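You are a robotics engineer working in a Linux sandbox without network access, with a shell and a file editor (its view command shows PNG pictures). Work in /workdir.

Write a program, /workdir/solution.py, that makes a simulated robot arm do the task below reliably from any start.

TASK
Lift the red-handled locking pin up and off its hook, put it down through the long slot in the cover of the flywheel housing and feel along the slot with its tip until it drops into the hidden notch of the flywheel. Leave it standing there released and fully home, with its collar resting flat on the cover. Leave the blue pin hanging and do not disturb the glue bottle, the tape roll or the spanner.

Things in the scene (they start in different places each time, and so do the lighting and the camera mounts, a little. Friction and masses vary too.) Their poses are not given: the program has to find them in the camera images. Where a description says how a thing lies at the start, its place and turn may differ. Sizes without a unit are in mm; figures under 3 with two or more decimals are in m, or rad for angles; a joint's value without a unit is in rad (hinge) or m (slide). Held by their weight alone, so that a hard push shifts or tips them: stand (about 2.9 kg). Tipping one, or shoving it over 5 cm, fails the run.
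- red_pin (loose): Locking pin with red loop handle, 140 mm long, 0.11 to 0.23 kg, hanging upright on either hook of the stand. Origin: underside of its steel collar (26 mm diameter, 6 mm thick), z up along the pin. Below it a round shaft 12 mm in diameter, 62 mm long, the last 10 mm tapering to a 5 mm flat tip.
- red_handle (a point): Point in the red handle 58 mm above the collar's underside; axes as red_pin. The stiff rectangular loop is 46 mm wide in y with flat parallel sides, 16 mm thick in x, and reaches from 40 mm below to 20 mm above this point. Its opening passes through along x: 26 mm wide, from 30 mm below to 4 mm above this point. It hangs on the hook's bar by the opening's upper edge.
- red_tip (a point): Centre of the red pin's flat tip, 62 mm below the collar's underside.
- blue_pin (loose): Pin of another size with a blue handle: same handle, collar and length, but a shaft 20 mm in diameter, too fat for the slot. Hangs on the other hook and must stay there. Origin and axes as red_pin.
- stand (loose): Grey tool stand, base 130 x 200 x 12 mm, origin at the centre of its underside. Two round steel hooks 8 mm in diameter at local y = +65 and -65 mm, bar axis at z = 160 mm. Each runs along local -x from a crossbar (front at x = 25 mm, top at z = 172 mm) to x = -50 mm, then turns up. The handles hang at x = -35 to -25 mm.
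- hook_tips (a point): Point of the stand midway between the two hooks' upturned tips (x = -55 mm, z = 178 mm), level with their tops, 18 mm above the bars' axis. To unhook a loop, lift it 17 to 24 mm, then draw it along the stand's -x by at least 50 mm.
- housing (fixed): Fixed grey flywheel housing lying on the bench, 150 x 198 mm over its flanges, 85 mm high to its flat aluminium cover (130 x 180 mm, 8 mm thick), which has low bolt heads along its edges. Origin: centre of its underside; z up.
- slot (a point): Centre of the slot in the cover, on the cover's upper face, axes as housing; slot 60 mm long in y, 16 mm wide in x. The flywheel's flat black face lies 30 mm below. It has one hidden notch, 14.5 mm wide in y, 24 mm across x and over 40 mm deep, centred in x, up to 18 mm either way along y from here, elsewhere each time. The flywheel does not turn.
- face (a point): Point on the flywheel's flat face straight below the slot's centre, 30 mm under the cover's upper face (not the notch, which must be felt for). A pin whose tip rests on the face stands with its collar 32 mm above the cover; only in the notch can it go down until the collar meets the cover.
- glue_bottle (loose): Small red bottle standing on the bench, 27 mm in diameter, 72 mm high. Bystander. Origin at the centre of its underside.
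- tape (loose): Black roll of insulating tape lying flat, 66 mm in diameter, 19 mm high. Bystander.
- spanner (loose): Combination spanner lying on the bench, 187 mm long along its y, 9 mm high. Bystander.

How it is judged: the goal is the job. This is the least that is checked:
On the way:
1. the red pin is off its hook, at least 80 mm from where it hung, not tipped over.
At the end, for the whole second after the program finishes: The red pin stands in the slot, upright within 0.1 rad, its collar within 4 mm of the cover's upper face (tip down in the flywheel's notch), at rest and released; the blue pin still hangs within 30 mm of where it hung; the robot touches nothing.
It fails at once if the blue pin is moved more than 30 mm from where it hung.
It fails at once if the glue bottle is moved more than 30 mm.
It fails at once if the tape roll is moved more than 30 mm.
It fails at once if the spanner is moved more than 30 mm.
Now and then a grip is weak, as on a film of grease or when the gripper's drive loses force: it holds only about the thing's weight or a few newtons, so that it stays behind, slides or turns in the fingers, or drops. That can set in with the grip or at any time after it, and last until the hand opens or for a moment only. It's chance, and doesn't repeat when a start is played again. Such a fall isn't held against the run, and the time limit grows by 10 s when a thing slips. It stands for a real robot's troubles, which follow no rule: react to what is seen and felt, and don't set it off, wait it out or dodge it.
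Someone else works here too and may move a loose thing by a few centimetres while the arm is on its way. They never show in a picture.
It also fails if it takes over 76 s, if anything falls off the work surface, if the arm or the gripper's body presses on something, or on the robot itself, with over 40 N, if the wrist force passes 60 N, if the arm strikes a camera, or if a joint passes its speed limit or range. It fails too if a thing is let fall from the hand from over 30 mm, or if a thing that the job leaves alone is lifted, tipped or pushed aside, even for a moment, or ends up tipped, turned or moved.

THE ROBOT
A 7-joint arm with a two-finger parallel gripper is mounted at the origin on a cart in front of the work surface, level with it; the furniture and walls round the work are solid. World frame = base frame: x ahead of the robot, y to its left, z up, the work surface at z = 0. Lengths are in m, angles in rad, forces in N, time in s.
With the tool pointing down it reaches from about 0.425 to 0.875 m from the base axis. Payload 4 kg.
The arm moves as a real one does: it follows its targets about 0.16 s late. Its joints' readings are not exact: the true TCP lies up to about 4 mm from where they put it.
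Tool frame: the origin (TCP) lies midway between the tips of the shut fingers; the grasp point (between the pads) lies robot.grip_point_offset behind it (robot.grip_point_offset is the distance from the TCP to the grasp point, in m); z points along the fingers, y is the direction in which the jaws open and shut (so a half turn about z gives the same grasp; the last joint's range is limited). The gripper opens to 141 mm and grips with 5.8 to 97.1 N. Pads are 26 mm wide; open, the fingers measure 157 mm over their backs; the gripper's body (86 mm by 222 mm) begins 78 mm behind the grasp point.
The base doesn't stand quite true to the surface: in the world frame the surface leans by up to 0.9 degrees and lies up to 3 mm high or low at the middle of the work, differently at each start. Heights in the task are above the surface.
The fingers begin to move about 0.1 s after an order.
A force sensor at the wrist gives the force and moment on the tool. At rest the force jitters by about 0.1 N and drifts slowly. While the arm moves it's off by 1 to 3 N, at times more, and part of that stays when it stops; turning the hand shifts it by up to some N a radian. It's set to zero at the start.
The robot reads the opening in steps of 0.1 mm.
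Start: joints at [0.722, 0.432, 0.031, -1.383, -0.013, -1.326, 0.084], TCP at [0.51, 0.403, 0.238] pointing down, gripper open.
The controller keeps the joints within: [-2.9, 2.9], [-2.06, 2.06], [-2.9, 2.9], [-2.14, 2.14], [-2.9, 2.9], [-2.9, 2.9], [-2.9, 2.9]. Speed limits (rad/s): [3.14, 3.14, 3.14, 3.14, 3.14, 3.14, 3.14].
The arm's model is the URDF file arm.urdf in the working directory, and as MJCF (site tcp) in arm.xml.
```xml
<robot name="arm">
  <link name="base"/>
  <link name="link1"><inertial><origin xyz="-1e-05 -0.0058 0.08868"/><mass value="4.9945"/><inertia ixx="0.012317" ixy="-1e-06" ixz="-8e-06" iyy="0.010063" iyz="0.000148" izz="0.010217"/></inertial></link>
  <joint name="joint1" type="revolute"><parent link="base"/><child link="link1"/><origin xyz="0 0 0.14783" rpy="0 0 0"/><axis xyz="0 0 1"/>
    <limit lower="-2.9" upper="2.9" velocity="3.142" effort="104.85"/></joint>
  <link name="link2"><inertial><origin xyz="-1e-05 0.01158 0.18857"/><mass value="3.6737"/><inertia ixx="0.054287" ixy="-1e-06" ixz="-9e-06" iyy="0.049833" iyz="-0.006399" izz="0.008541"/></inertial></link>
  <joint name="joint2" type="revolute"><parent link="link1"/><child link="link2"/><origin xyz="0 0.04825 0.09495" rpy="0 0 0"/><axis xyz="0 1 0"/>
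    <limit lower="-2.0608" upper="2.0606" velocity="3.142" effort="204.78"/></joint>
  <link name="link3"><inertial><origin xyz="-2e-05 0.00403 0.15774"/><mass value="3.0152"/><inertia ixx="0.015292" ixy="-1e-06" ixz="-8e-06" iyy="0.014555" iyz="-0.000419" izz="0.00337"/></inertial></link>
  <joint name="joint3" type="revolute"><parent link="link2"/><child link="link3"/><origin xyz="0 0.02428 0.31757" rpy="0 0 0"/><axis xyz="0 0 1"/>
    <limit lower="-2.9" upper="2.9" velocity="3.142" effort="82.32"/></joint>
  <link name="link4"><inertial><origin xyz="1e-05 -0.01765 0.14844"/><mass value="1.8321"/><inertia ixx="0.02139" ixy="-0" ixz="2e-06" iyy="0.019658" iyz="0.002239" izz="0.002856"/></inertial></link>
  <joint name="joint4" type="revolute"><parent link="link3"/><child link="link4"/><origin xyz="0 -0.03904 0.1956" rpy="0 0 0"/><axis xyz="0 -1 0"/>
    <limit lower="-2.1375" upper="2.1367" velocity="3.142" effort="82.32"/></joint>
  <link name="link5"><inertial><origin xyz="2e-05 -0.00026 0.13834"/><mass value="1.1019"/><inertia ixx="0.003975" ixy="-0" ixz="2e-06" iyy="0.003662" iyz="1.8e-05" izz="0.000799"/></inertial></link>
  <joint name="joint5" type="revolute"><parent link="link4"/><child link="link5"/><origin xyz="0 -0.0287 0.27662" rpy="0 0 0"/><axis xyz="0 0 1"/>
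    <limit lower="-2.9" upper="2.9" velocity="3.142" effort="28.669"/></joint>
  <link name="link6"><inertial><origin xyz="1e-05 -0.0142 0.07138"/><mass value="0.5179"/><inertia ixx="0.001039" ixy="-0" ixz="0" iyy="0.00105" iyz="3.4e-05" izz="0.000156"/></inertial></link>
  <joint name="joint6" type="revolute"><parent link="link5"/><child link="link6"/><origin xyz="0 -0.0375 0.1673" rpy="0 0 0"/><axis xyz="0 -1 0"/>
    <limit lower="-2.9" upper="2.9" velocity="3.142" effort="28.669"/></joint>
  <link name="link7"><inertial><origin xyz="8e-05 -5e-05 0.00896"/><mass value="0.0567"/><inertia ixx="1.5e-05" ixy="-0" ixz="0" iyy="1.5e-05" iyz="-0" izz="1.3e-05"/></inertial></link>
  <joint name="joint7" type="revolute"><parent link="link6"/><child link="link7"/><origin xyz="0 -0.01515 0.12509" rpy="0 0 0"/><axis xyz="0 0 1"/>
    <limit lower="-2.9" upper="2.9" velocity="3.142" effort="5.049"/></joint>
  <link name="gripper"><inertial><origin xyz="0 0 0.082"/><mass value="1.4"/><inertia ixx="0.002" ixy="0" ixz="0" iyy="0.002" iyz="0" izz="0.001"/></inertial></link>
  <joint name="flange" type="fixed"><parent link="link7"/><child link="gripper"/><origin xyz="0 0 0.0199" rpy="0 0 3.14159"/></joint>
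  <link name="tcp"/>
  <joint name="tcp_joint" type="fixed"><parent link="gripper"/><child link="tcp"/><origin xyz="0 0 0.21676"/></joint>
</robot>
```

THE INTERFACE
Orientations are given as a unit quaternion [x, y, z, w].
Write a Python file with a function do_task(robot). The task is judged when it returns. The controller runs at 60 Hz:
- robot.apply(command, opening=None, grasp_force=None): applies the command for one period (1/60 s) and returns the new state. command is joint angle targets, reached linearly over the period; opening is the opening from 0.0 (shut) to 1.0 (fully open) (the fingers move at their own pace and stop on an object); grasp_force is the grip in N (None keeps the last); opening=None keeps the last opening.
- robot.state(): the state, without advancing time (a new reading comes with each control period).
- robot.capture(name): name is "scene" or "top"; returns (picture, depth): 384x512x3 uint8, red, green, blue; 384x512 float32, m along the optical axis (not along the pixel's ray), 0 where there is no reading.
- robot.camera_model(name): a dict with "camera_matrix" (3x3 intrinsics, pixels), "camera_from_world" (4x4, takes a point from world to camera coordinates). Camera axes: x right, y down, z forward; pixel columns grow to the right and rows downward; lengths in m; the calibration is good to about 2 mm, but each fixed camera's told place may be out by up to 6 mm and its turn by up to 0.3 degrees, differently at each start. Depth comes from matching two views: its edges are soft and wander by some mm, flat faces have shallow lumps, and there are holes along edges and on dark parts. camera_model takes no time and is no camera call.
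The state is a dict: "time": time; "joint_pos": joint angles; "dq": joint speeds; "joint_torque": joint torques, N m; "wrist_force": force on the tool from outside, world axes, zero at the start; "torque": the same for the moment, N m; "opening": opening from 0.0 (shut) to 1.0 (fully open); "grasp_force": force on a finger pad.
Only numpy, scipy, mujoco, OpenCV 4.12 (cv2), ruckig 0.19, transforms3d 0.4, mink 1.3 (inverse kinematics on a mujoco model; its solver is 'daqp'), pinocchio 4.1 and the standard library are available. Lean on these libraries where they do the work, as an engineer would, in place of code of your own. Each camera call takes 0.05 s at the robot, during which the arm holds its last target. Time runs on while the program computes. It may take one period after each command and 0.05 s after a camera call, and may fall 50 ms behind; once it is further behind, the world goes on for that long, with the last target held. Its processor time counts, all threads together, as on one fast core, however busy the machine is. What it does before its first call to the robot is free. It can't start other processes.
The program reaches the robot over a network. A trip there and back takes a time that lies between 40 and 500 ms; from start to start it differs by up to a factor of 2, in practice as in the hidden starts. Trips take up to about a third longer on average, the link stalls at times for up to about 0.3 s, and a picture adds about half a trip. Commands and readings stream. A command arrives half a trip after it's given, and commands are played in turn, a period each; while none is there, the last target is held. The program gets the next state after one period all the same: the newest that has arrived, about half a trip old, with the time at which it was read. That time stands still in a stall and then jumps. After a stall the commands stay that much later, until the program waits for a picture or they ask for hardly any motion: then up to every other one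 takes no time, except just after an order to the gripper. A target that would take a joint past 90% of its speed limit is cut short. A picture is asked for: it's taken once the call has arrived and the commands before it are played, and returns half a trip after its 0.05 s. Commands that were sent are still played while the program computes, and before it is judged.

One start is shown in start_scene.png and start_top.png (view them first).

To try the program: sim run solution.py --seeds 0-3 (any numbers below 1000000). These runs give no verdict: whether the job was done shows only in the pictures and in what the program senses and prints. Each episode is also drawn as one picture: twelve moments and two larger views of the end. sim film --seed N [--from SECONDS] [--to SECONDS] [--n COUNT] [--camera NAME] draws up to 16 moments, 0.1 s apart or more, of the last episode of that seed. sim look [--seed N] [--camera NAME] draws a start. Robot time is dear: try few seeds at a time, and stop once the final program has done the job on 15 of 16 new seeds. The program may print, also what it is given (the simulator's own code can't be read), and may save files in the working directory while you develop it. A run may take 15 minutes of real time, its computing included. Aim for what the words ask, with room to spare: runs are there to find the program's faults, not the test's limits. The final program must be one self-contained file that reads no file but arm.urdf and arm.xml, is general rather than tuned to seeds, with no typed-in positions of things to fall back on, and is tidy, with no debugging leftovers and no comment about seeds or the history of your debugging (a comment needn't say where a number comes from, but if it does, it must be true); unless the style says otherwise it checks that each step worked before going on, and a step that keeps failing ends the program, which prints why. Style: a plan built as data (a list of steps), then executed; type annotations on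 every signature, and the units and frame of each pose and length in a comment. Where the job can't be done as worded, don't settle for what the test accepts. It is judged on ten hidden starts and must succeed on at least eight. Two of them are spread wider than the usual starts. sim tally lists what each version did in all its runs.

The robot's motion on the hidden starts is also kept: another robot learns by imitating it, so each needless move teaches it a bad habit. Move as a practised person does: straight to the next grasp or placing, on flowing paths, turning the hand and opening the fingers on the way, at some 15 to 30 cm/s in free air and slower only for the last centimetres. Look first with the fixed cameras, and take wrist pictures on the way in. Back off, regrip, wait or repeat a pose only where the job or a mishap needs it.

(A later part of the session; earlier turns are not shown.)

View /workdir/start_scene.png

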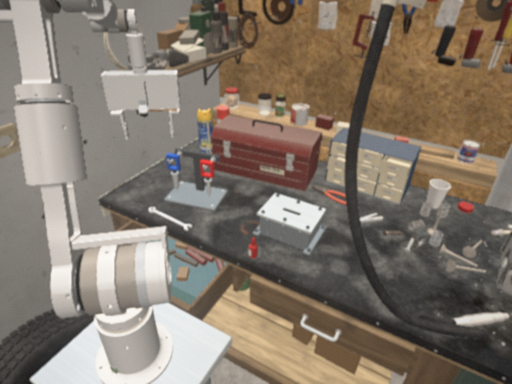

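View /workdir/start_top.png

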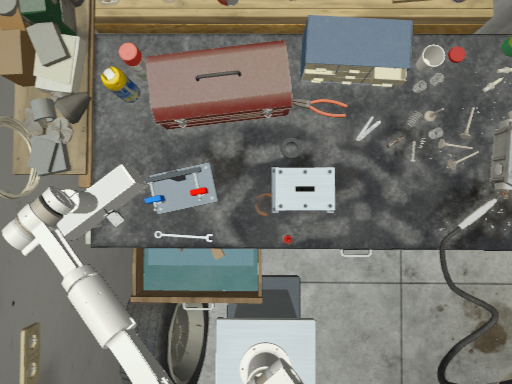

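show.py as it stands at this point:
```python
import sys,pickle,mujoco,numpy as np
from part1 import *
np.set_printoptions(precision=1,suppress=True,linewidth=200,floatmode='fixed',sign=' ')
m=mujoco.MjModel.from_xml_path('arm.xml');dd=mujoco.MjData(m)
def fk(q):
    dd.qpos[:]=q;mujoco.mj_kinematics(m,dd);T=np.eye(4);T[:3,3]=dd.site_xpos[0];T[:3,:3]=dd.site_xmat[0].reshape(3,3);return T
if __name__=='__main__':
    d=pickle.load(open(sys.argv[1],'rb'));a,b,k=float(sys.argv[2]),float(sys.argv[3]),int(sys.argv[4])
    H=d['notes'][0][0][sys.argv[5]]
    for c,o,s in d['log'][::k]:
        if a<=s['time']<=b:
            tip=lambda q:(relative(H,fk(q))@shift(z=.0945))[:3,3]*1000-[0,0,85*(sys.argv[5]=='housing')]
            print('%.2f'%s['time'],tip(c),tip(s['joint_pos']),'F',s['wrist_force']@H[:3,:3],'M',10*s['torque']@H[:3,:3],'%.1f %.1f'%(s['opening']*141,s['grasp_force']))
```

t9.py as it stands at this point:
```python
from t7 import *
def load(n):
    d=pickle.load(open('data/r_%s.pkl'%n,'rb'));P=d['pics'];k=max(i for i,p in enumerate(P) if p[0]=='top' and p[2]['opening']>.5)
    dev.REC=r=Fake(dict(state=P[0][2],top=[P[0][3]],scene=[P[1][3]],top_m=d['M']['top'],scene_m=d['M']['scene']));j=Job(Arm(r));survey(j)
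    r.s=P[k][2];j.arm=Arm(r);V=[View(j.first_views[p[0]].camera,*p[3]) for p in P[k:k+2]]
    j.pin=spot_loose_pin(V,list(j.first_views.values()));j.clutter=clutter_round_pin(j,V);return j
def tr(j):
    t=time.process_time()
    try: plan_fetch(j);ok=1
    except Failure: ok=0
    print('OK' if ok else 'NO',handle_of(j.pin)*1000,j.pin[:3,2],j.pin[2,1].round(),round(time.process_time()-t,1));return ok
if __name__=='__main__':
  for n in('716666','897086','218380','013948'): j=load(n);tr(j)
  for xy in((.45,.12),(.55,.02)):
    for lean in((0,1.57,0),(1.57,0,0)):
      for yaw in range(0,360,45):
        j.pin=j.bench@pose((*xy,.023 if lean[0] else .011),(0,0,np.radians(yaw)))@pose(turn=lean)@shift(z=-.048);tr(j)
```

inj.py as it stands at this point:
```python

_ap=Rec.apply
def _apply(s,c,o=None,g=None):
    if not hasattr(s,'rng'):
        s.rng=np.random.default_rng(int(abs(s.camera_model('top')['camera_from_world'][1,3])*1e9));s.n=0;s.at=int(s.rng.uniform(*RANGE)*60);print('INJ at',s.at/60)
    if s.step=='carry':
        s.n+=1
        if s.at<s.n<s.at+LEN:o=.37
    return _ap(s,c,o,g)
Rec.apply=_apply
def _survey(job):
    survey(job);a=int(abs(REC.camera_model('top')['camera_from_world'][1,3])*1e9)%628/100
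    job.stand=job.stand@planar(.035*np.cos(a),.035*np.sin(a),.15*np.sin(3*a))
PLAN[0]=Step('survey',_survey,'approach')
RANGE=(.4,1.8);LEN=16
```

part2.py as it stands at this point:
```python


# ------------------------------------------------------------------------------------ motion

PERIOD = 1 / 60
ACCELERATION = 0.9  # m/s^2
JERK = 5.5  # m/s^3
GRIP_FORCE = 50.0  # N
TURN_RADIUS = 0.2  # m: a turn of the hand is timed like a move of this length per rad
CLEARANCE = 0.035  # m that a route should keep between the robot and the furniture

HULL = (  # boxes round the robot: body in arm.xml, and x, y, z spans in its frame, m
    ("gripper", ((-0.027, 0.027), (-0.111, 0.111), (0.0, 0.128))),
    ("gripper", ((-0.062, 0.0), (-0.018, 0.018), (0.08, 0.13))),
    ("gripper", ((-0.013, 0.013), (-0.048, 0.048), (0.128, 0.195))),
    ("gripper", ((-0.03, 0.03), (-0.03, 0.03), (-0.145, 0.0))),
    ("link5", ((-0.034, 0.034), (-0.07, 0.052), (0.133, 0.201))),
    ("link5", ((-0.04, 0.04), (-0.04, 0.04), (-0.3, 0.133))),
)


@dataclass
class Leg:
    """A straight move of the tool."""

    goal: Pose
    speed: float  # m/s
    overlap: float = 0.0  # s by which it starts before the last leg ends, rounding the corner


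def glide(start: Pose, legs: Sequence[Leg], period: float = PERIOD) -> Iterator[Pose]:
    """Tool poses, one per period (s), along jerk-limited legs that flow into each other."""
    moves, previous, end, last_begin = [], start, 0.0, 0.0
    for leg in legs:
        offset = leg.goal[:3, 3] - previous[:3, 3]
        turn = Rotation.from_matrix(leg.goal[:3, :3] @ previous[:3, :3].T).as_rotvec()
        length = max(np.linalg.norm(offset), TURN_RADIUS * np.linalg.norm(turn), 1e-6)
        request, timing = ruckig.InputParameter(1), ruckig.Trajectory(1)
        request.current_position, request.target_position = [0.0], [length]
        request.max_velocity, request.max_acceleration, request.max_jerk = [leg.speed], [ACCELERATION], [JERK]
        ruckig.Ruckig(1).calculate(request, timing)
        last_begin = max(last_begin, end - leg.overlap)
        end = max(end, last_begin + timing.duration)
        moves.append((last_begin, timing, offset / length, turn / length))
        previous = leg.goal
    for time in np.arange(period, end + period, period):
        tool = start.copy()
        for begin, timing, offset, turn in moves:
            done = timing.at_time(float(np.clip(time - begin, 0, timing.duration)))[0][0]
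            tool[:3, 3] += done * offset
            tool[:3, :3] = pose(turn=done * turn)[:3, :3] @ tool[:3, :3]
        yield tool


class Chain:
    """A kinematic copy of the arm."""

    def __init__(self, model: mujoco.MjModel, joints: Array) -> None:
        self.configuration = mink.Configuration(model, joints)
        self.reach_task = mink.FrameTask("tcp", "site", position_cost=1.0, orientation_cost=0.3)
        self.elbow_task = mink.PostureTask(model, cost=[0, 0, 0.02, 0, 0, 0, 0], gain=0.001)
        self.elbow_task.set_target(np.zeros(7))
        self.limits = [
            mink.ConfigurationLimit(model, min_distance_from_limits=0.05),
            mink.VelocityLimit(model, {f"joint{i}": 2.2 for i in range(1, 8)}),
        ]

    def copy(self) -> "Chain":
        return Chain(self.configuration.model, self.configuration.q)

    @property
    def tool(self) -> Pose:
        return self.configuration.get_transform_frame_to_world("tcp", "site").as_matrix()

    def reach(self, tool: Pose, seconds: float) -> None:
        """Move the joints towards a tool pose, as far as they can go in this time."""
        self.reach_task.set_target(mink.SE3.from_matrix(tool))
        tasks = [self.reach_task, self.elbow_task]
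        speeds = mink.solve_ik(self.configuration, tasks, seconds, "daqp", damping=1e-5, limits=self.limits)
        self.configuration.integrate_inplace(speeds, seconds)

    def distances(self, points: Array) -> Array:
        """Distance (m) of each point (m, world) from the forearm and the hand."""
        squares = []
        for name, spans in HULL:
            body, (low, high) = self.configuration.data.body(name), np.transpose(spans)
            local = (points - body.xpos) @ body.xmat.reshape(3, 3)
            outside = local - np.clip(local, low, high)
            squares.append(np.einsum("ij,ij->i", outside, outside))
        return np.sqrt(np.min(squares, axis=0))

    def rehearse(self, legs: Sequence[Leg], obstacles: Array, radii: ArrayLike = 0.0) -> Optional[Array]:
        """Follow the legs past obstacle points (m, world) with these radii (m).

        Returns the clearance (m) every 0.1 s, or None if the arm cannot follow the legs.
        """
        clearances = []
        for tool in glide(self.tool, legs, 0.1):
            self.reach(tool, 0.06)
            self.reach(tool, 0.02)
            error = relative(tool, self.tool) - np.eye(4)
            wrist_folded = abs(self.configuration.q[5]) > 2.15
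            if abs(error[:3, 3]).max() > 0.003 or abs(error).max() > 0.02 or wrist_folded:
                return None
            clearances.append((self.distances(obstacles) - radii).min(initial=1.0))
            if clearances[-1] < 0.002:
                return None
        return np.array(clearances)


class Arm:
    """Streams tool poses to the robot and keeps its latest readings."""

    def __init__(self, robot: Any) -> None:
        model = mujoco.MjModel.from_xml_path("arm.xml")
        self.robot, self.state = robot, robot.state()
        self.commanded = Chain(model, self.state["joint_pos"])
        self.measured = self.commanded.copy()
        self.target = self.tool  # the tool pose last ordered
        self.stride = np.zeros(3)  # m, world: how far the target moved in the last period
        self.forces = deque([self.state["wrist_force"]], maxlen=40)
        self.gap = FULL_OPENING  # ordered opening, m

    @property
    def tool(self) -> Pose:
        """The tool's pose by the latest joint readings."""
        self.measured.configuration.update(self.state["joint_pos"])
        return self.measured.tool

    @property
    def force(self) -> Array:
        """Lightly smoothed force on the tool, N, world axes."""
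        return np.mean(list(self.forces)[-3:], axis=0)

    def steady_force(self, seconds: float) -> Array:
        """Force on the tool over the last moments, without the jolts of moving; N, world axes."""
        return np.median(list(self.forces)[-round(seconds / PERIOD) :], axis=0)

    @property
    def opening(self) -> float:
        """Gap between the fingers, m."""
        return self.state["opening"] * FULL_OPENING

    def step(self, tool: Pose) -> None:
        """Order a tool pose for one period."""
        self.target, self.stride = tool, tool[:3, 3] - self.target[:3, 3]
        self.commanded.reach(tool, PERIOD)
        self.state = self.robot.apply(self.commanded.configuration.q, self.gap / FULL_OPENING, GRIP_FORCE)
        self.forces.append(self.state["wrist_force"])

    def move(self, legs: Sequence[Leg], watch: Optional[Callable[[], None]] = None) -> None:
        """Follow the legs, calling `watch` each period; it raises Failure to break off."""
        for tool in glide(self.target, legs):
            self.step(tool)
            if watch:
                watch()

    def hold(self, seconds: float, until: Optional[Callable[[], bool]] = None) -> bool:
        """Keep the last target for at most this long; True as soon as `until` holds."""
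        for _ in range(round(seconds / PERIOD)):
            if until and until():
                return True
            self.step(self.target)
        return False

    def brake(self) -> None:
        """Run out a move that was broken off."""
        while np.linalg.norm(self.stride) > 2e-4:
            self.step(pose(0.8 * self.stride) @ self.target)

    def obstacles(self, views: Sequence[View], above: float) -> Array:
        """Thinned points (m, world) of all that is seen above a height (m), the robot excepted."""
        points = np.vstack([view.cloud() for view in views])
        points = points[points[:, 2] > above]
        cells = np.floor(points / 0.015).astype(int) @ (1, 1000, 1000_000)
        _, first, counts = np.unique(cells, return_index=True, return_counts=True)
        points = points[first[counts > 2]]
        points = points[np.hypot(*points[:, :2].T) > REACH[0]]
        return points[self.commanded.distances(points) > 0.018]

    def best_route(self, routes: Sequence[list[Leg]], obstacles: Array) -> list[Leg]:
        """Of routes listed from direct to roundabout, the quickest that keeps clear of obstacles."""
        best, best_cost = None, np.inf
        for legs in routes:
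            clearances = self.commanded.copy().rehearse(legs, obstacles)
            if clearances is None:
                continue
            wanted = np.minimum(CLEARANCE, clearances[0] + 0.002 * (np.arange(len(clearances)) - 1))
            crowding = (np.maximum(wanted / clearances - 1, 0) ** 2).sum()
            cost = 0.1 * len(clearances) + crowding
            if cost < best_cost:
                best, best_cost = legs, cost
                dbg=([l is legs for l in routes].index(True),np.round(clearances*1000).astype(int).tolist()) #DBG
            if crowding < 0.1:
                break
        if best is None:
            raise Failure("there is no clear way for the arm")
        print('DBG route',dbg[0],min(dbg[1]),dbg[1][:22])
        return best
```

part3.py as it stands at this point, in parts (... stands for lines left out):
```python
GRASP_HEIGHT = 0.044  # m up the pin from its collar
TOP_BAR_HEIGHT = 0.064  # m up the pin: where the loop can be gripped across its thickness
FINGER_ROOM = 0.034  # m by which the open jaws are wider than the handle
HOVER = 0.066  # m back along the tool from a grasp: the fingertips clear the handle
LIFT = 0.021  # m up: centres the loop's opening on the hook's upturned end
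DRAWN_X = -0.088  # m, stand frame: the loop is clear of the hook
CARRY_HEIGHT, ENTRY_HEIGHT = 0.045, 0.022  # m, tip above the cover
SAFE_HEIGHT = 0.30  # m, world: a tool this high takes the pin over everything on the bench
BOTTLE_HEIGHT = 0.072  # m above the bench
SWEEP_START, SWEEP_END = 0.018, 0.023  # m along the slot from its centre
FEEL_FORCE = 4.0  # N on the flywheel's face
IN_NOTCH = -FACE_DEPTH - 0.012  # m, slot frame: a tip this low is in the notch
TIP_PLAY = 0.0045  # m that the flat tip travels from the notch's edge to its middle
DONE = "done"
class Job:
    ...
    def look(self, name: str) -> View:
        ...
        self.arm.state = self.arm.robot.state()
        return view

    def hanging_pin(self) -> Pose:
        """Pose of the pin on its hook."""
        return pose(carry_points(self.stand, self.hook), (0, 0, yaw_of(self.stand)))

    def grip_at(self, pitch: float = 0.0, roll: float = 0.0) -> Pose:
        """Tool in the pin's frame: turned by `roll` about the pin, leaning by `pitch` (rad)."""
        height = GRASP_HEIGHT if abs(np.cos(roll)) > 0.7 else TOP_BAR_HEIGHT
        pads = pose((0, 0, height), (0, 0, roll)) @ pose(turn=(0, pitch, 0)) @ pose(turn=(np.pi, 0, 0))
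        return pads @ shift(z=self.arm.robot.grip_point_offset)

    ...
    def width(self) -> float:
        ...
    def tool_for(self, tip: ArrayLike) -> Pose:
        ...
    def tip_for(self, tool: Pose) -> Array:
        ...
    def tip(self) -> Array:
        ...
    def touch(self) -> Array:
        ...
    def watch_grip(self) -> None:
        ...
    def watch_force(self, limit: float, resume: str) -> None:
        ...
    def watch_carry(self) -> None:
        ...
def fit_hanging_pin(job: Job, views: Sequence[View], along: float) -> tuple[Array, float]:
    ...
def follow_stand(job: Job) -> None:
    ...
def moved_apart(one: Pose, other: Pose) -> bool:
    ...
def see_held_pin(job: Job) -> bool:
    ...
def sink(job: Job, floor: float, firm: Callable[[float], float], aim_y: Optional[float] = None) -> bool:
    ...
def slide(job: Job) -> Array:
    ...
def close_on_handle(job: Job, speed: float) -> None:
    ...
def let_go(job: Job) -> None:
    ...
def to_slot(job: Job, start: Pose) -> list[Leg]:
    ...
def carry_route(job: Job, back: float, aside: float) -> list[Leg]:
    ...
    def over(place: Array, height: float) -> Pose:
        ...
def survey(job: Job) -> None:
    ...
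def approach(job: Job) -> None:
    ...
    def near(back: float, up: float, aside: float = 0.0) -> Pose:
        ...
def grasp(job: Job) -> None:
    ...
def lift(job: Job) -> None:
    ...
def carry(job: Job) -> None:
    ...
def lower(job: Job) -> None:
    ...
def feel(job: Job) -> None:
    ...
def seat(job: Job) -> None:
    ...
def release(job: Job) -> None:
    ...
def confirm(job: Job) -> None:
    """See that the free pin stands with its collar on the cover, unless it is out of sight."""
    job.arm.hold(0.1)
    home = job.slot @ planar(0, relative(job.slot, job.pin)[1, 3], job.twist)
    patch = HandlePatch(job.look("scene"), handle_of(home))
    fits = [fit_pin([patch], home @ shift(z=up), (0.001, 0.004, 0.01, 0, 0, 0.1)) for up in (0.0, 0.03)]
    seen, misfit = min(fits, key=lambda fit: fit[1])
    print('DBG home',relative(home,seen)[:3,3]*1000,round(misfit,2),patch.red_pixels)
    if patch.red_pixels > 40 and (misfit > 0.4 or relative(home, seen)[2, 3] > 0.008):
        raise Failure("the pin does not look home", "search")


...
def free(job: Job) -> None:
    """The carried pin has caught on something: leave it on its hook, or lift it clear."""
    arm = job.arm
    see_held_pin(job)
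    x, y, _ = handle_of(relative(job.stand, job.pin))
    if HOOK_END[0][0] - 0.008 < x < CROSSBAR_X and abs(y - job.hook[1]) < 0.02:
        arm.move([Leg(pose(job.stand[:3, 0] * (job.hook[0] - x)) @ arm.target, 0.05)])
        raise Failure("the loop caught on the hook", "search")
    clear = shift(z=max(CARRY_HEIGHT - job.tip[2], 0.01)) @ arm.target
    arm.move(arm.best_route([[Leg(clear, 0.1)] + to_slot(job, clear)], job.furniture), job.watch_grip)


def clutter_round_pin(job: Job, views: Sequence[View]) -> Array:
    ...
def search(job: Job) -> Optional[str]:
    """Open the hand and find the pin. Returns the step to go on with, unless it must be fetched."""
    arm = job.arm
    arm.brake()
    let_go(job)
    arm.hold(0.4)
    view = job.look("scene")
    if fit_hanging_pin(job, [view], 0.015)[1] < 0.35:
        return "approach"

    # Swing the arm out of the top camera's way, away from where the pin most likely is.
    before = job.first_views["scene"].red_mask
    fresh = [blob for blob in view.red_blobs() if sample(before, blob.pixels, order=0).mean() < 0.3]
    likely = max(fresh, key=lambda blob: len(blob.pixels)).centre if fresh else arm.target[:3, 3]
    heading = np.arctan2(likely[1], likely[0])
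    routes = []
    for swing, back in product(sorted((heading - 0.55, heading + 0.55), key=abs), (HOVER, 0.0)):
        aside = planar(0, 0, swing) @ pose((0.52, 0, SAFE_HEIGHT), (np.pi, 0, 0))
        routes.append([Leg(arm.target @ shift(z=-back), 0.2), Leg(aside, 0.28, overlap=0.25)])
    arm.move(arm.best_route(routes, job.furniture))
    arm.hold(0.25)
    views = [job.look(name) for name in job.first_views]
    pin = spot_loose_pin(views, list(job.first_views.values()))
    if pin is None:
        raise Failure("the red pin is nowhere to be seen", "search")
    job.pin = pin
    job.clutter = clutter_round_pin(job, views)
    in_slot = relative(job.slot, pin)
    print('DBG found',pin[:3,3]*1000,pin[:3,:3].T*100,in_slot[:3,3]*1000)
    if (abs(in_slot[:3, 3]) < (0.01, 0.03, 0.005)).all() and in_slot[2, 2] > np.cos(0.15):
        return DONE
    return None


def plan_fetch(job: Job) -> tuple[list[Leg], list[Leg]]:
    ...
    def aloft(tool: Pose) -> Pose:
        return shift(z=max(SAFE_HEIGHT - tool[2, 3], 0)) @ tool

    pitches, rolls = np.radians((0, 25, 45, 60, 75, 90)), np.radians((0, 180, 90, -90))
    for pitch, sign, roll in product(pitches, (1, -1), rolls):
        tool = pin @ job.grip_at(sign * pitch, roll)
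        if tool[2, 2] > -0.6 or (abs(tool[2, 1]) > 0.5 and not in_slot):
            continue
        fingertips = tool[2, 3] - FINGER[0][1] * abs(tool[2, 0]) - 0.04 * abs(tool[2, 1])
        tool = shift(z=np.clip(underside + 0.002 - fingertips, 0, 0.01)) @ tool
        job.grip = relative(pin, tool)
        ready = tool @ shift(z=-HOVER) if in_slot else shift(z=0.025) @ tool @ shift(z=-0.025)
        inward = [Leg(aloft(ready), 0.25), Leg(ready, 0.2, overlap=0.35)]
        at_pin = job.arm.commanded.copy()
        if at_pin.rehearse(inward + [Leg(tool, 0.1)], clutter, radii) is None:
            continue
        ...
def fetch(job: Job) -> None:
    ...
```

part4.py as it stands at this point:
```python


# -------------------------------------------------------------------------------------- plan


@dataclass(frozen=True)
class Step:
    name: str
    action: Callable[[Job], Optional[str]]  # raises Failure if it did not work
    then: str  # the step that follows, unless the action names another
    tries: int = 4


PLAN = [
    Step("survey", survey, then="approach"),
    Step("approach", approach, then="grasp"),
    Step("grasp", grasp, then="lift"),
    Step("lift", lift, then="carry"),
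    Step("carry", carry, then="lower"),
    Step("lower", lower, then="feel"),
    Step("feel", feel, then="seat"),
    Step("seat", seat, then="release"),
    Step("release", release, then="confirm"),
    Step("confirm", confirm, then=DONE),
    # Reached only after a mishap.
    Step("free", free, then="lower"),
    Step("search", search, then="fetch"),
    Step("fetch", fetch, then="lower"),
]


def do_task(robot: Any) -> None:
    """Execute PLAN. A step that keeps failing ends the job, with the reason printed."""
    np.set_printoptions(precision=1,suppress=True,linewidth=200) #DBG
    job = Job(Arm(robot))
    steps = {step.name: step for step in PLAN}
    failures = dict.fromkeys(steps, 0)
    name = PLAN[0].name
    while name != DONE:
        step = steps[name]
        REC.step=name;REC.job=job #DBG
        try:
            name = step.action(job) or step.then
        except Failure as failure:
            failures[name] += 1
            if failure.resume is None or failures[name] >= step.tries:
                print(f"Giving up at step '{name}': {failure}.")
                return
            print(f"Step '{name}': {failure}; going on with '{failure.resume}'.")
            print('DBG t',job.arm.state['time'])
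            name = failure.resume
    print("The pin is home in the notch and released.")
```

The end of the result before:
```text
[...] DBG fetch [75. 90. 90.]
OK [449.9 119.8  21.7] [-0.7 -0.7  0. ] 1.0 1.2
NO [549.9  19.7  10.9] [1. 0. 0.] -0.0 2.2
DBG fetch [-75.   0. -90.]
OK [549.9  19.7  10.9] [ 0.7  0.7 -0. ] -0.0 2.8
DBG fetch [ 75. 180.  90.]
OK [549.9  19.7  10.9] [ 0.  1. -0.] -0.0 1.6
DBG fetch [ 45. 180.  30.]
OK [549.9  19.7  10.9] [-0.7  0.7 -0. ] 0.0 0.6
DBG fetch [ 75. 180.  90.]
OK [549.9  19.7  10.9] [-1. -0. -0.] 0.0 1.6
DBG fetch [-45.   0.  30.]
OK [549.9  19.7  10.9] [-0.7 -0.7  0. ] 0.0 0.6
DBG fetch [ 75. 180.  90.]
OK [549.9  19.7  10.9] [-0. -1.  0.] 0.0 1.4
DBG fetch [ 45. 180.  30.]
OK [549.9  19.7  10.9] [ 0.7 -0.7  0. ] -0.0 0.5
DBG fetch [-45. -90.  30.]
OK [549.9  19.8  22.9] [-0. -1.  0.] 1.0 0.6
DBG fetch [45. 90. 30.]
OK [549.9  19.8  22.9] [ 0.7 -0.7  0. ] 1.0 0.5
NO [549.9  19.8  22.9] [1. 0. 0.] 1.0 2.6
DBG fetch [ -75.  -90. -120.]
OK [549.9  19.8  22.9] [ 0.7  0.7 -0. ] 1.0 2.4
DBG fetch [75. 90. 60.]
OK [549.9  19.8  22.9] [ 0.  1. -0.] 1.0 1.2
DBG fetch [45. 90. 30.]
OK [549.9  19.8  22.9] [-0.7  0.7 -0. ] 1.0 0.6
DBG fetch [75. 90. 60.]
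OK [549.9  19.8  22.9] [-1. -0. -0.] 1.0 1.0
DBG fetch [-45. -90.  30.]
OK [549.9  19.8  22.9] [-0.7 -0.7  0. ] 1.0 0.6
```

```bash
cd /workdir; grep -v '^PLAN\[0\]' inj.py > inj2.py; cat dev.py inj2.py > drop.py; F='hang|route|DBG stand|DBG t |printed'; sim run drop.py --seeds 31-31 | grep -Ev "$F"| cut -c1-170;  sim run drop.py --seeds 34-36 | grep -Ev "$F"| cut -c1-170
(cat dev.py; sed "s/s.step=='carry'/s.step in('lower','feel')/; s/RANGE=(.4,1.8)/RANGE=(.1,2.8)/" inj2.py) > drop2.py; sim run drop2.py --seeds 37-39 | grep -Ev "$F"| cut -c1-170
(cat dev.py; sed "s/RANGE=(.4,1.8)/RANGE=(.05,.2)/" inj2.py) > drop3.py; sim run drop3.py --seeds 40-41 | cut -c1-170
```

```text
seed 31: ran (28.72 s, 1.23 s of it while the program computed)
  peaks (forces smoothed over 0.04 s; joint_speed as a share of its limit): {'wrist_N': 10.21, 'joint_speed': 0.46}
    INJ at 1.4166666666666667
    DBG grasp 3.35 0.0459 49.9 [-0.1  0.2 -0.3]
    DBG held 4.09 [ 2.  -2.  -0.4] lean [-3.9 -0. ] misfit 0.10 -> 0.08 [34] 50
    Step 'carry': the pin has left the fingers; going on with 'search'.
    DBG loose 2 [0.019, 0.141, 0.141, 0.142, 0.142, 0.151, 0.151, 0.151]
    DBG found [499.1 185.8  21.9] [[ 99.5  -9.2   3.5]
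     [ -3.4   1.2  99.9]
     [ -9.3 -99.6   0.9]] [-16.6 516.6 -62.5]
    DBG fetch [45. 90. 30.]
    DBG grasp 16.08 0.0158 49.9 [-0.7 -0.2  1.5]
    DBG held 21.23 [-3.3  3.2  3. ] lean [ -0.  -14.2] misfit 0.08 -> 0.03 [63, 33] 50
    DBG lower 23.38 True [ -0.4  17.6 -32.3] [0.7 0.2 4.6]
    DBG feel 25.15 [ -0.4   9.4 -32.5] False [  1.2   4.2 -42.7] [ 0.1 -0.2 -0.7]
    DBG seat 26.05 True [  0.1   4.5 -61.6] [0.5 0.9 6.8]
    DBG home [-0.2  1.4 -0.4] 0.77 9
    The pin is home in the notch and released.
    data/r_218380.pkl
seed 31 drawn, picture: /workdir/pics/film_48_31.png
1 run
seed 34: ran (21.12 s, 0.13 s of it while the program computed)
  peaks (forces smoothed over 0.04 s; joint_speed as a share of its limit): {'wrist_N': 5.11, 'joint_speed': 0.19}
    INJ at 1.35
    DBG grasp 3.72 0.0459 50.0 [ 0.  -0.1 -0. ]
    DBG held 4.58 [ 1.3 -0.5 -4. ] lean [ 1.8 -0. ] misfit 0.07 -> 0.03 [60] 50
    Step 'lower': the pin has left the fingers; going on with 'search'.
    DBG loose 0 []
    Step 'search': the red pin is nowhere to be seen; going on with 'search'.
    DBG loose 0 []
    Step 'search': the red pin is nowhere to be seen; going on with 'search'.
    DBG loose 0 []
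    Step 'search': the red pin is nowhere to be seen; going on with 'search'.
    DBG loose 0 []
    Giving up at step 'search': the red pin is nowhere to be seen.
    data/r_810676.pkl
seed 35: ran (11.92 s, 1.02 s of it while the program computed)
  peaks (forces smoothed over 0.04 s; joint_speed as a share of its limit): {'wrist_N': 4.89, 'joint_speed': 0.22}
    INJ at 1.3166666666666667
    DBG grasp 2.99 0.0459 50.0 [-0.1 -0.8  0.7]
    DBG held 3.84 [-0.7 -1.1 -3.4] lean [-1.2 -0. ] misfit 0.07 -> 0.04 [85] 50
    Step 'carry': the pin has left the fingers; going on with 'search'.
    DBG loose 2 [0.074, 0.178, 0.179, 0.183, 0.184, 0.185, 0.192, 0.2]
    DBG found [498.4  45.6  23.7] [[ 99.8   6.3  -2.7]
     [  2.7  -1.3 100. ]
     [  6.3 -99.8  -1.5]] [107.1 353.6 -60.8]
    Giving up at step 'fetch': the pin lies where the arm cannot take it and stand it up.
    data/r_330553.pkl
seed 36: ran (20.92 s, 0.17 s of it while the program computed)
  peaks (forces smoothed over 0.04 s; joint_speed as a share of its limit): {'wrist_N': 3.98, 'joint_speed': 0.33}
    INJ at 0.7
    DBG grasp 3.58 0.0459 50.0 [-0.1  0.5  0.5]
    DBG held 4.36 [ 0.5 -1.  -1.4] lean [-3.7  0. ] misfit 0.06 -> 0.05 [42] 50
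    Step 'carry': the pin has left the fingers; going on with 'search'.
    DBG loose 0 []
    Step 'search': the red pin is nowhere to be seen; going on with 'search'.
    DBG loose 0 []
    Step 'search': the red pin is nowhere to be seen; going on with 'search'.
    DBG loose 0 []
    Step 'search': the red pin is nowhere to be seen; going on with 'search'.
    DBG loose 0 []
    Giving up at step 'search': the red pin is nowhere to be seen.
    data/r_405533.pkl
seed 34 drawn, picture: /workdir/pics/film_51_34.png
seed 35 drawn, picture: /workdir/pics/film_51_35.png
seed 36 drawn, picture: /workdir/pics/film_51_36.png
3 run
seed 37: ran (14.11 s, 0.27 s of it while the program computed)
  peaks (forces smoothed over 0.04 s; joint_speed as a share of its limit): {'wrist_N': 14.72, 'joint_speed': 0.18}
    INJ at 0.31666666666666665
    DBG grasp 3.67 0.0459 50.0 [ 0.2  0.1 -0.3]
    DBG held 4.37 [ 0.1  0.8 -1.6] lean [ 1.6 -0. ] misfit 0.05 -> 0.04 [80] 50
    DBG held 7.25 [-0.1  1.9  0.2] lean [-5.  0.] misfit 0.04 -> 0.01 [55] 50
    DBG lower 8.02 True [-0.2 18.   1. ] [ 0.3  0.8 10.3]
    DBG held 8.17 [ -7.6   1.4 -28.3] lean [-2.3  0. ] misfit 0.70 -> 0.02 [100] 50
    DBG feel 10.74 [ -0.2   1.2 -27.4] False [  0.4  -3.7 -42.2] [ 0.   0.1 -1. ]
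    DBG seat 11.49 True [  0.5  -3.4 -61.2] [0.4 0.6 6.6]
    DBG home [ 0.1  2.4 -2.5] 0.05 67
    The pin is home in the notch and released.
    data/r_180406.pkl
seed 38: ran (16.26 s, 0.22 s of it while the program computed)
  peaks (forces smoothed over 0.04 s; joint_speed as a share of its limit): {'wrist_N': 11.01, 'joint_speed': 0.32}
    INJ at 1.0333333333333334
    DBG grasp 3.42 0.0459 50.0 [0.2 0.  0.8]
    DBG held 4.12 [ 1.4 -0.5 -2.9] lean [-3.5 -0. ] misfit 0.10 -> 0.07 [55] 50
    DBG held 7.93 [0.2 2.8 0.3] lean [-4.4  0. ] misfit 0.05 -> 0.03 [142] 50
    DBG lower 9.38 True [ -0.2  17.8 -23.9] [-0.1  0.2  8.7]
    DBG feel 12.82 [ -0.5 -13.1 -23.7] False [ -0.1 -17.8 -42.7] [-0.1 -0.6 -0.3]
    DBG seat 13.59 True [  0.2 -17.7 -61.2] [0.1 0.6 6.4]
    DBG home [-0.   1.7 -2.2] 0.04 119
    The pin is home in the notch and released.
    data/r_547231.pkl
seed 39: ran (33.54 s, 1.0 s of it while the program computed)
  peaks (forces smoothed over 0.04 s; joint_speed as a share of its limit): {'wrist_N': 29.57, 'joint_speed': 0.6}
    INJ at 0.13333333333333333
    DBG grasp 3.16 0.0459 49.9 [-0.1  0.   0.6]
    DBG held 3.94 [ 0.9 -0.9 -2.5] lean [-3.1 -0. ] misfit 0.07 -> 0.05 [66] 50
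    DBG held 7.58 [0.  0.2 2.1] lean [-1.8 -0. ] misfit 0.03 -> 0.02 [85] 0
    DBG lower 8.05 True [ 0.6 20.3 11.6] [-0.3  3.8 16.4]
    Step 'lower': the pin has left the fingers; going on with 'search'.
    DBG loose 2 [0.013, 0.013, 0.013, 0.013, 0.013, 0.013, 0.215, 0.215]
    DBG found [ 519.8 -497.6   11.9] [[ -1.5  -8.7 -99.6]
     [-79.2  60.8  -4.2]
     [ 61.   78.9  -7.8]] [ -41.8 -239.8  -73.2]
    DBG fetch [-60.   0. -60.]
    DBG grasp 18.12 0.0455 49.9 [0.3 0.4 1.1]
    DBG held 23.67 [ 3.5 -0.5  7.1] lean [-7.2 -0. ] misfit 0.10 -> 0.01 [137, 56] 50
    DBG lower 26.21 True [  0.3 -17.3 -31. ] [0.2 2.3 3.9]
    DBG feel 29.68 [  0.3  16.  -31. ] False [  0.9  20.5 -42.2] [ 0.7  0.1 -0.3]
    DBG seat 30.62 True [  0.6  19.8 -61.1] [-0.3  0.1  4.9]
    DBG home [ 4.2 -7.9  7.1] 0.04 89
    The pin is home in the notch and released.
    data/r_782609.pkl
seed 37 drawn, picture: /workdir/pics/film_54_37.png
seed 38 drawn, picture: /workdir/pics/film_54_38.png
seed 39 drawn, picture: /workdir/pics/film_54_39.png
3 run
seed 40: ran (22.3 s, 0.98 s of it while the program computed)
  peaks (forces smoothed over 0.04 s; joint_speed as a share of its limit): {'wrist_N': 11.62, 'joint_speed': 0.45}
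  printed:
    DBG hang [-31.9  65.3 102.4] 0.02
    DBG route 10 40 [47, 49, 54, 61, 66, 69, 69, 66, 59, 52, 48, 46, 48, 52, 49, 42, 40, 40, 40, 40, 40, 40]
    INJ at 0.16666666666666666
    DBG stand 85 [-0.3 -0.2  0. ]
    DBG hang [-31.9  65.3 102.4] 0.03
    DBG grasp 3.94 0.0459 50.0 [ 0.5  0.1 -0.1]
    DBG route 3 23 [26, 24, 23, 23, 23, 27, 38, 55, 74, 90, 97, 98, 98, 99, 105, 120, 143, 168, 192, 213, 232, 250]
    Step 'carry': the pin has left the fingers; going on with 'search'.
    DBG t 5.6917
    DBG hang [-28.9  64.4 102.3] 0.05
    DBG route 10 38 [53, 49, 42, 38, 40, 44, 46, 48, 52, 49, 42, 40, 40, 40, 40, 40, 40, 40, 40, 42, 42, 42]
    DBG stand 86 [-0.4 -0.2  0. ]
    DBG hang [-28.7  64.1 102.2] 0.07
    DBG grasp 10.03 0.0467 49.8 [0.3 0.1 0.5]
    DBG held 10.77 [-1.8  0.5 -2.1] lean [-7.8 -0. ] misfit 0.08 -> 0.06 [31] 50
    DBG route 3 23 [26, 24, 23, 23, 23, 27, 38, 55, 74, 90, 97, 98, 98, 99, 105, 120, 143, 168, 192, 213, 232, 250]
    DBG held 15.20 [-0.5  2.6 -2.2] lean [0.4 0. ] misfit 0.08 -> 0.06 [161] 50
    DBG lower 17.18 True [  1.9  18.1 -31.8] [0.5 0.4 5.4]
    DBG feel 18.80 [  1.7  16.1 -32.4] False [  4.7  11.  -42.5] [ 0.2 -0.  -0.2]
    DBG seat 19.51 True [  3.9  11.6 -60.8] [0.  0.4 6.8]
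    DBG home [ 0.5  2.8 -1.4] 0.04 171
    The pin is home in the notch and released.
    data/r_437018.pkl
seed 41: ran (19.59 s, 0.14 s of it while the program computed)
  peaks (forces smoothed over 0.04 s; joint_speed as a share of its limit): {'wrist_N': 9.72, 'joint_speed': 0.2}
  printed:
    DBG hang [-29.4 -64.9 102.6] 0.02
    DBG route 0 40 [40, 44, 51, 61, 71, 78, 85, 97, 115, 137, 161, 186, 211, 232, 246, 252, 253, 253, 253, 253, 253, 253]
    INJ at 0.1
    DBG stand 87 [-0.4 -0.7 -0. ]
    DBG hang [-29.1 -64.9 102.6] 0.01
    DBG grasp 3.71 0.0459 49.9 [ 0.2 -0.6 -0.1]
    DBG held 4.57 [-1.  -0.8 -1.2] lean [-0.3 -0. ] misfit 0.04 -> 0.03 [108] 50
    DBG route 0 239 [253, 255, 259, 264, 269, 272, 272, 272, 273, 278, 292, 313, 308, 298, 288, 277, 266, 255, 246, 241, 239, 239]
    Step 'carry': the pin has left the fingers; going on with 'search'.
    DBG t 5.2917
    DBG hang [-29.5 -63.  102.7] 0.05
    DBG route 0 253 [272, 270, 265, 260, 255, 253, 253, 253, 253, 253, 253, 253, 254, 255, 255, 255]
    DBG stand 87 [-0.4 -0.5  0. ]
    DBG hang [-27.6 -64.5 102.5] 0.02
    DBG grasp 8.81 0.0463 49.4 [-0.   0.   0.6]
    DBG held 9.50 [-0.5  0.2 -2.9] lean [0.9 0. ] misfit 0.05 -> 0.03 [107] 49
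    DBG route 0 239 [253, 255, 259, 264, 269, 272, 272, 272, 273, 278, 292, 313, 308, 299, 288, 277, 266, 255, 246, 241, 239, 239]
    DBG held 12.12 [0.3 0.3 1.4] lean [-0.1 -0. ] misfit 0.06 -> 0.05 [76] 49
    DBG lower 13.93 True [  0.   17.9 -30.2] [0.2 0.3 5.4]
    DBG feel 16.18 [ -0.6   0.5 -30.2] False [  0.3  -5.  -42.5] [ 0.2 -0.2  0. ]
    DBG seat 16.93 True [ -0.1  -4.4 -61.4] [0.2 0.3 6. ]
    DBG home [ 0.4  0.4 -1.3] 0.03 98
    The pin is home in the notch and released.
    data/r_609840.pkl
seed 40 drawn, picture: /workdir/pics/film_56_40.png
seed 41 drawn, picture: /workdir/pics/film_56_41.png
2 run
```

```bash
cd /workdir; python - <<'E'
import cv2,numpy as np
cv2.imwrite('pics/a.png',np.vstack([cv2.imread('pics/film_%s.png'%n)[675:] for n in('51_34','51_35','51_36','54_39')]))
E
python show.py data/r_810676.pkl 5.8 8 6 housing
```

View /workdir/pics/a.png

```text
5.90 [ 32.5  38.8  45.4] [ 77.9  66.4  45.0] F [ 1.8  2.2  0.1] M [ 0.8 -1.5  0.0] 45.9 50.0
5.99 [ 14.6  27.3  44.9] [ 58.5  54.8  46.5] F [ 0.5  0.7 -2.5] M [ 0.2  0.3 -0.1] 45.9 50.0
6.09 [  3.9  20.4  40.4] [ 37.9  41.1  47.1] F [ 0.3  0.5 -2.3] M [-0.2  0.2  0.1] 45.9 50.0
6.18 [  0.2  18.0  31.8] [ 19.6  29.3  47.0] F [-1.0  0.6 -0.0] M [-0.2  1.2 -0.0] 50.6 0.0
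6.30 [-0.1 17.8 24.4] [  4.9  15.4  42.4] F [-0.9 -2.5  0.8] M [-2.2  1.5 -0.2] 52.0 0.0
6.40 [-0.1 17.8 22.2] [  0.4  13.4  34.8] F [-0.3 -0.8  0.4] M [-1.0  0.2 -0.1] 49.1 0.0
6.49 [-0.1 17.8 22.1] [-0.4 15.0 29.2] F [-0.8 -0.3 -0.3] M [-0.2  1.3  0.1] 37.9 0.0
6.60 [-0.1 17.8 22.1] [  1.4  19.6  25.6] F [ 0.8  0.2 -0.3] M [-0.2 -0.0 -0.0] 22.8 0.0
6.84 [-0.1 17.8 22.1] [  0.9  19.4  22.9] F [ 0.2  0.1  0.1] M [-0.3 -0.0  0.0] 0.5 0.0
6.94 [-0.1 17.8 22.1] [  0.7  19.4  22.5] F [ 0.2  0.0 -0.1] M [-0.1 -0.1 -0.1] 2.7 0.0
7.03 [-0.1 17.8 22.1] [  0.6  19.5  22.3] F [ 0.2  0.3 -0.2] M [ 0.0 -0.0 -0.0] 13.6 0.0
7.14 [-0.1 17.8 22.1] [  0.4  19.5  22.2] F [ 0.1  0.1 -0.2] M [-0.2  0.1 -0.0] 28.7 0.0
7.23 [-0.1 17.8 22.1] [  0.4  19.5  22.1] F [ 0.0  0.1 -0.0] M [-0.0 -0.0 -0.1] 41.8 0.0
7.34 [-0.1 17.8 22.1] [  0.4  19.6  22.1] F [-0.0  0.1 -0.1] M [-0.1 -0.1 -0.1] 57.2 0.0
7.43 [-0.1 17.8 22.1] [  0.3  19.3  22.1] F [ 0.1  0.2 -0.1] M [-0.1 -0.0 -0.0] 70.2 0.0
7.54 [-0.1 17.8 22.1] [  0.1  18.5  22.1] F [-0.0  0.2  0.1] M [-0.1  0.1  0.1] 78.9 0.0
7.62 [-0.1 17.8 22.1] [  0.0  18.2  22.1] F [ 0.1  0.2  0.2] M [ 0.1  0.0  0.0] 79.8 0.0
7.89 [-0.1 17.8 22.2] [-0.0 17.8 22.1] F [ 0.1  0.2 -0.0] M [ 0.1  0.1  0.2] 80.0 0.0
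7.99 [-0.1 17.8 24.3] [-0.1 17.8 22.1] F [-0.1  0.3  0.1] M [-0.1 -0.1  0.1] 80.0 0.0
```

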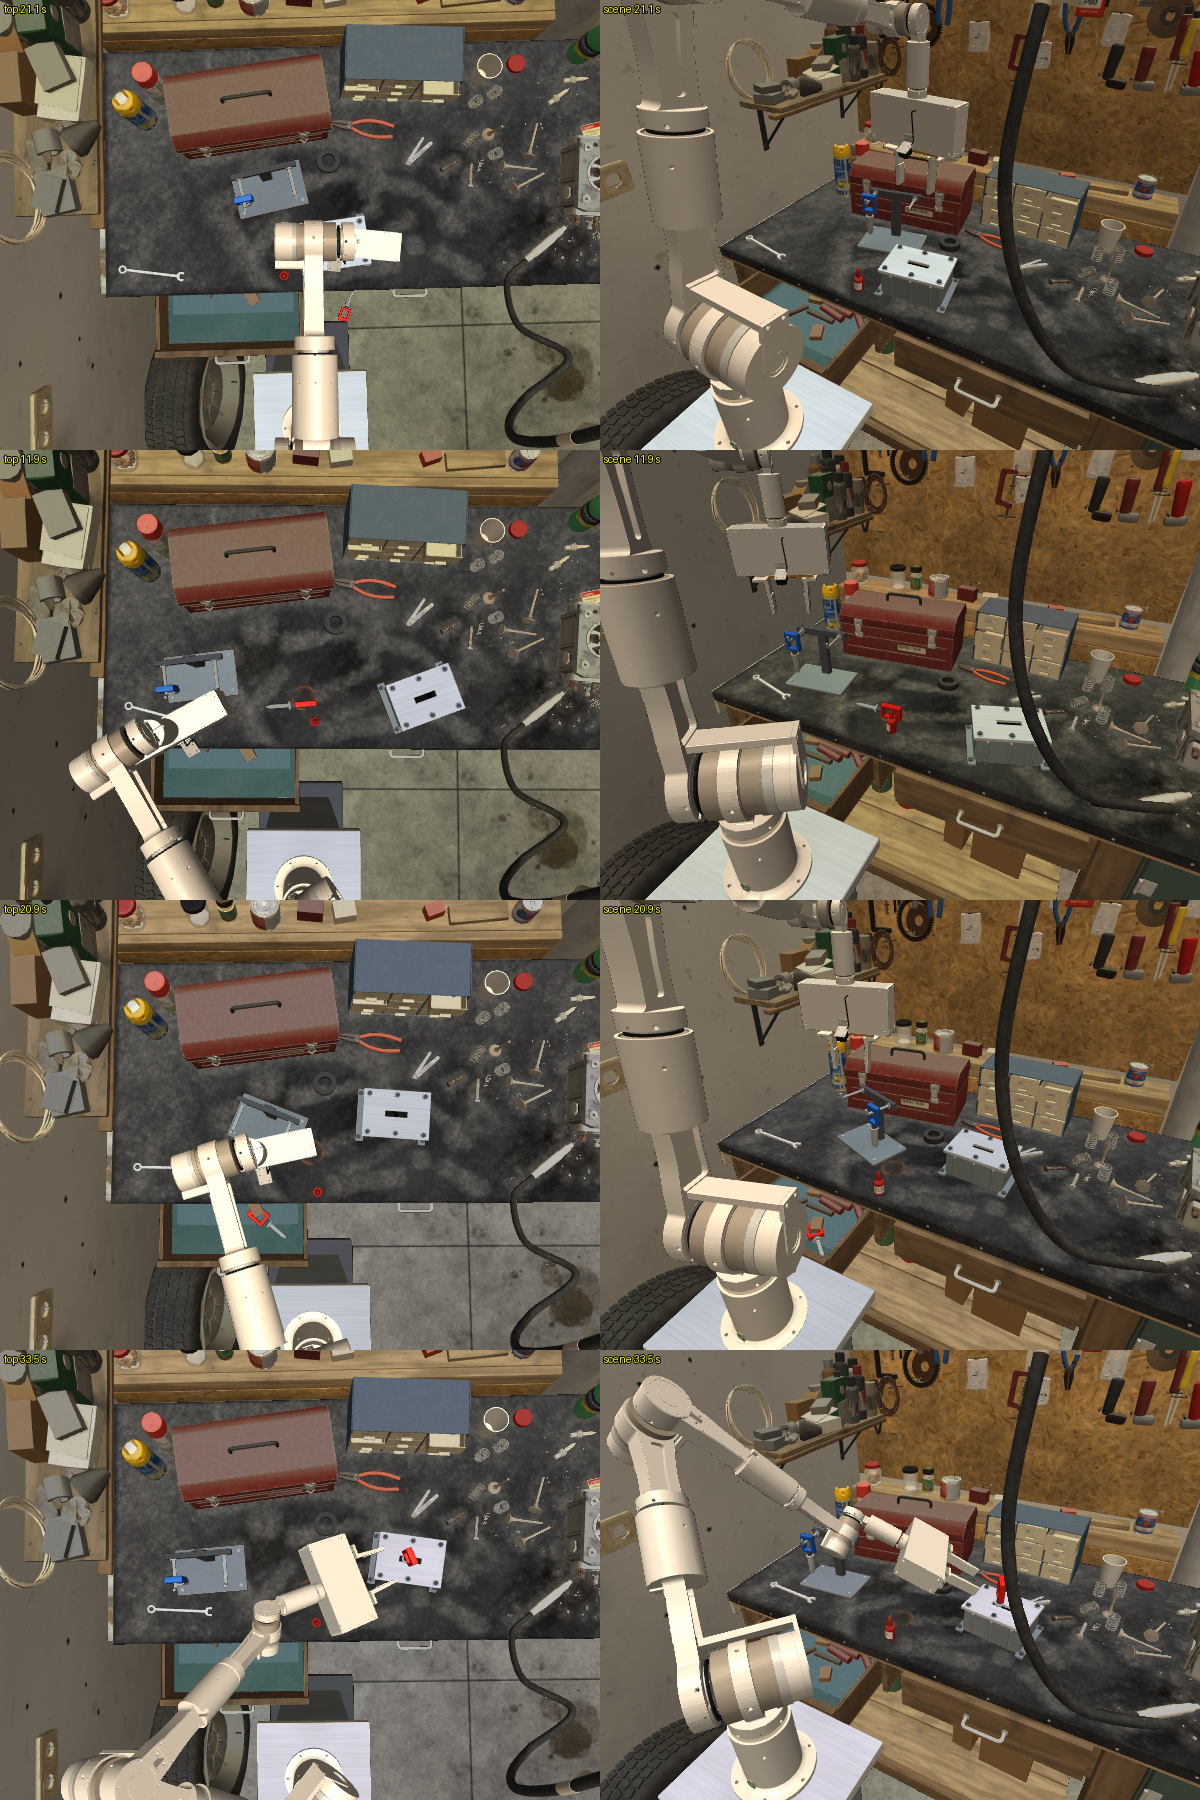

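```bash
cd /workdir; python - <<'E'
def rep(a,b):
    global s
    assert a in s,a
    s=s.replace(a,b)
def cut(a,b,new):
    global s
    i=s.index(a);j=s.index(b,i) if b else len(s);s=s[:i]+new+s[j:]
s=open('part2.py').read()
rep('''    ("gripper", ((-0.013, 0.013), (-0.048, 0.048), (0.128, 0.195))),\n''','')
rep("joints: Array) -> None:\n","joints: Array, gap: float) -> None:\n        self.gap = gap  # between the fingers, m\n")
rep("self.configuration.q)\n","self.configuration.q, self.gap)\n")
rep('Chain(model, self.state["joint_pos"])','Chain(model, self.state["joint_pos"], FULL_OPENING)')
rep("        squares = []\n        for name, spans in HULL:","        half = self.gap / 2 + 0.008\n        fingers = (\"gripper\", (FINGER[0], (-half, half), (0.128, 0.195)))  # without their tips\n        squares = []\n        for name, spans in (*HULL, fingers):")
open('part2.py','w').write(s)
s=open('part3.py').read()
rep("        at_pin = job.arm.commanded.copy()\n","        at_pin = job.arm.commanded.copy()\n        at_pin.gap = job.width + FINGER_ROOM\n")
rep("relative(home, seen)[2, 3] > 0.008","relative(home, seen)[2, 3] > 0.01")
rep("(0.01, 0.03, 0.005)","(0.012, 0.03, 0.008)")
cut("    routes = []\n    for swing","    arm.move(arm.best_route(routes","""    exits = [arm.target @ shift(z=-HOVER), pose(-0.12 * job.stand[:3, 0]) @ arm.target, arm.target]
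    if arm.target[2, 3] > SAFE_HEIGHT - HOVER / 2:
        exits.reverse()
    routes = []
    for swing, clear in product(sorted((heading - 0.55, heading + 0.55), key=abs), exits):
        aside = planar(0, 0, swing) @ pose((0.52, 0, SAFE_HEIGHT), (np.pi, 0, 0))
        routes.append([Leg(clear, 0.2), Leg(aside, 0.28, overlap=0.25)])
""")
rep("    job.pin = pin\n    job.clutter","""    if job.on_hook(pin):
        job.hook[0] = handle_of(relative(job.stand, pin))[0]
        return "approach"
    job.pin = pin
    job.clutter""")
cut("    x, y, _ = handle_of(relative(job.stand, job.pin))","        raise Failure(\"the loop caught","""    if job.on_hook(job.pin):
        back = job.hook[0] - handle_of(relative(job.stand, job.pin))[0]
        arm.move([Leg(pose(back * job.stand[:3, 0]) @ arm.target, 0.05)])
""")
rep("    def grip_at(",'''    def on_hook(self, pin: Pose) -> bool:
        """Whether a pin at this pose has its loop round its hook."""
        x, y, z = handle_of(relative(self.stand, pin))
        return HOOK_END[0][0] - HANDLE_THICKNESS / 2 < x < CROSSBAR_X and abs(y - self.hook[1]) < 0.02 and z > 0.12

    def grip_at(''')
open('part3.py','w').write(s)
s=open('part4.py').read()
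rep('then="fetch")','then="fetch", tries=2)')
open('part4.py','w').write(s)
E
cat part1.py part2.py part3.py part4.py rec.py > dev.py
cat > t10.py <<'E'
from t9 import *
tr(load('330553'))
dev.REC=r=Fake(D[1]);j=Job(Arm(r));survey(j)
for st in((.665,.28,-30),(.665,.28,-15),(.64,.28,-30),(.68,.3,0),(.64,.3,-20)):
  j.stand=j.bench@planar(st[0],st[1],np.radians(st[2]));j.hook[1]=.065
  c=j.arm.commanded.copy();c.rehearse([Leg(j.hanging_pin()@j.grip_at(),.2)],np.zeros((0,3)));d=c.distances(j.furniture);print(st,d.min()*1000,j.furniture[d.argmin()]*1000,c.configuration.q)
from show import fk
G=j.grip_at()
for fn in sorted(glob.glob('data/r_*')):
  try:d=pickle.load(open(fn,'rb'));C=d['notes'][0][2]
  except Exception: continue
  n,i,s,p=[x for x in d['pics'] if x[0]=='scene' and .3<x[2]['opening']<.35][0]
  v=View(Camera(*C[1]),*p);h=fk(s['joint_pos']);g=h@np.linalg.inv(G);P=HandlePatch(v,handle_of(g),nearer_finger(h,.046,v.camera))
  if P.red_pixels<32:
    f,m=fit_pin([P],g,(.002,.002,.02,0,.2,0));print(fn,P.red_pixels,handle_of(relative(g,f))*1000-[0,0,48],round(relative(g,f)[0,2],2),round(pin_misfit([P],g),2),round(m,2),round(np.degrees(yaw_of(g))))
E
python t10.py
```

```text
DBG hang [-28.6 -65.8 102.7] 0.03
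DBG loose 2 [0.074, 0.179, 0.179, 0.183, 0.184, 0.185, 0.193, 0.194]
NO [501.6  -2.1  22.6] [ 0.1 -1.  -0. ] 1.0 1.7
DBG hang [-29.2 -66.9 102.2] 0.02
(0.665, 0.28, -30) 19.338544841839944 [629.8 464.  441. ] [ 0.5  0.7  0.  -1.2 -0.  -1.3  1.1]
(0.665, 0.28, -15) 21.335714612585736 [613.8 463.2 437.6] [ 0.5  0.7  0.  -1.2 -0.  -1.2  0.8]
(0.64, 0.28, -30) 19.906719600987024 [599.3 463.7 441.7] [ 0.5  0.7  0.  -1.3 -0.  -1.2  1.1]
(0.68, 0.3, 0) 15.221404560697268 [612.4 478.8 454.3] [ 0.6  0.7  0.  -1.2 -0.  -1.2  0.6]
(0.64, 0.3, -20) 12.583142262529021 [599.3 463.7 441.7] [ 0.6  0.7  0.  -1.3 -0.  -1.2  1. ]
data/r_203258.pkl 28 [ 1.4 -0.5 -2.7] -0.07 0.08 0.05 -31
data/r_262991.pkl 0 [ 2.7 -0.2 10.4] -0.04 1.0 1.0 -33
data/r_437018.pkl 6 [ 1.5 -0.6 -0.5] -0.03 0.16 0.14 -26
data/r_713734.pkl 30 [ 0.4 -0.4 -2.5] -0.05 0.08 0.06 -28
data/r_716666.pkl 10 [ 1.4 -0.5 20.8] -0.03 0.23 0.05 -34
data/r_897086.pkl 6 [ 1.5  0.1 -1.9] -0.03 0.1 0.08 -30
```

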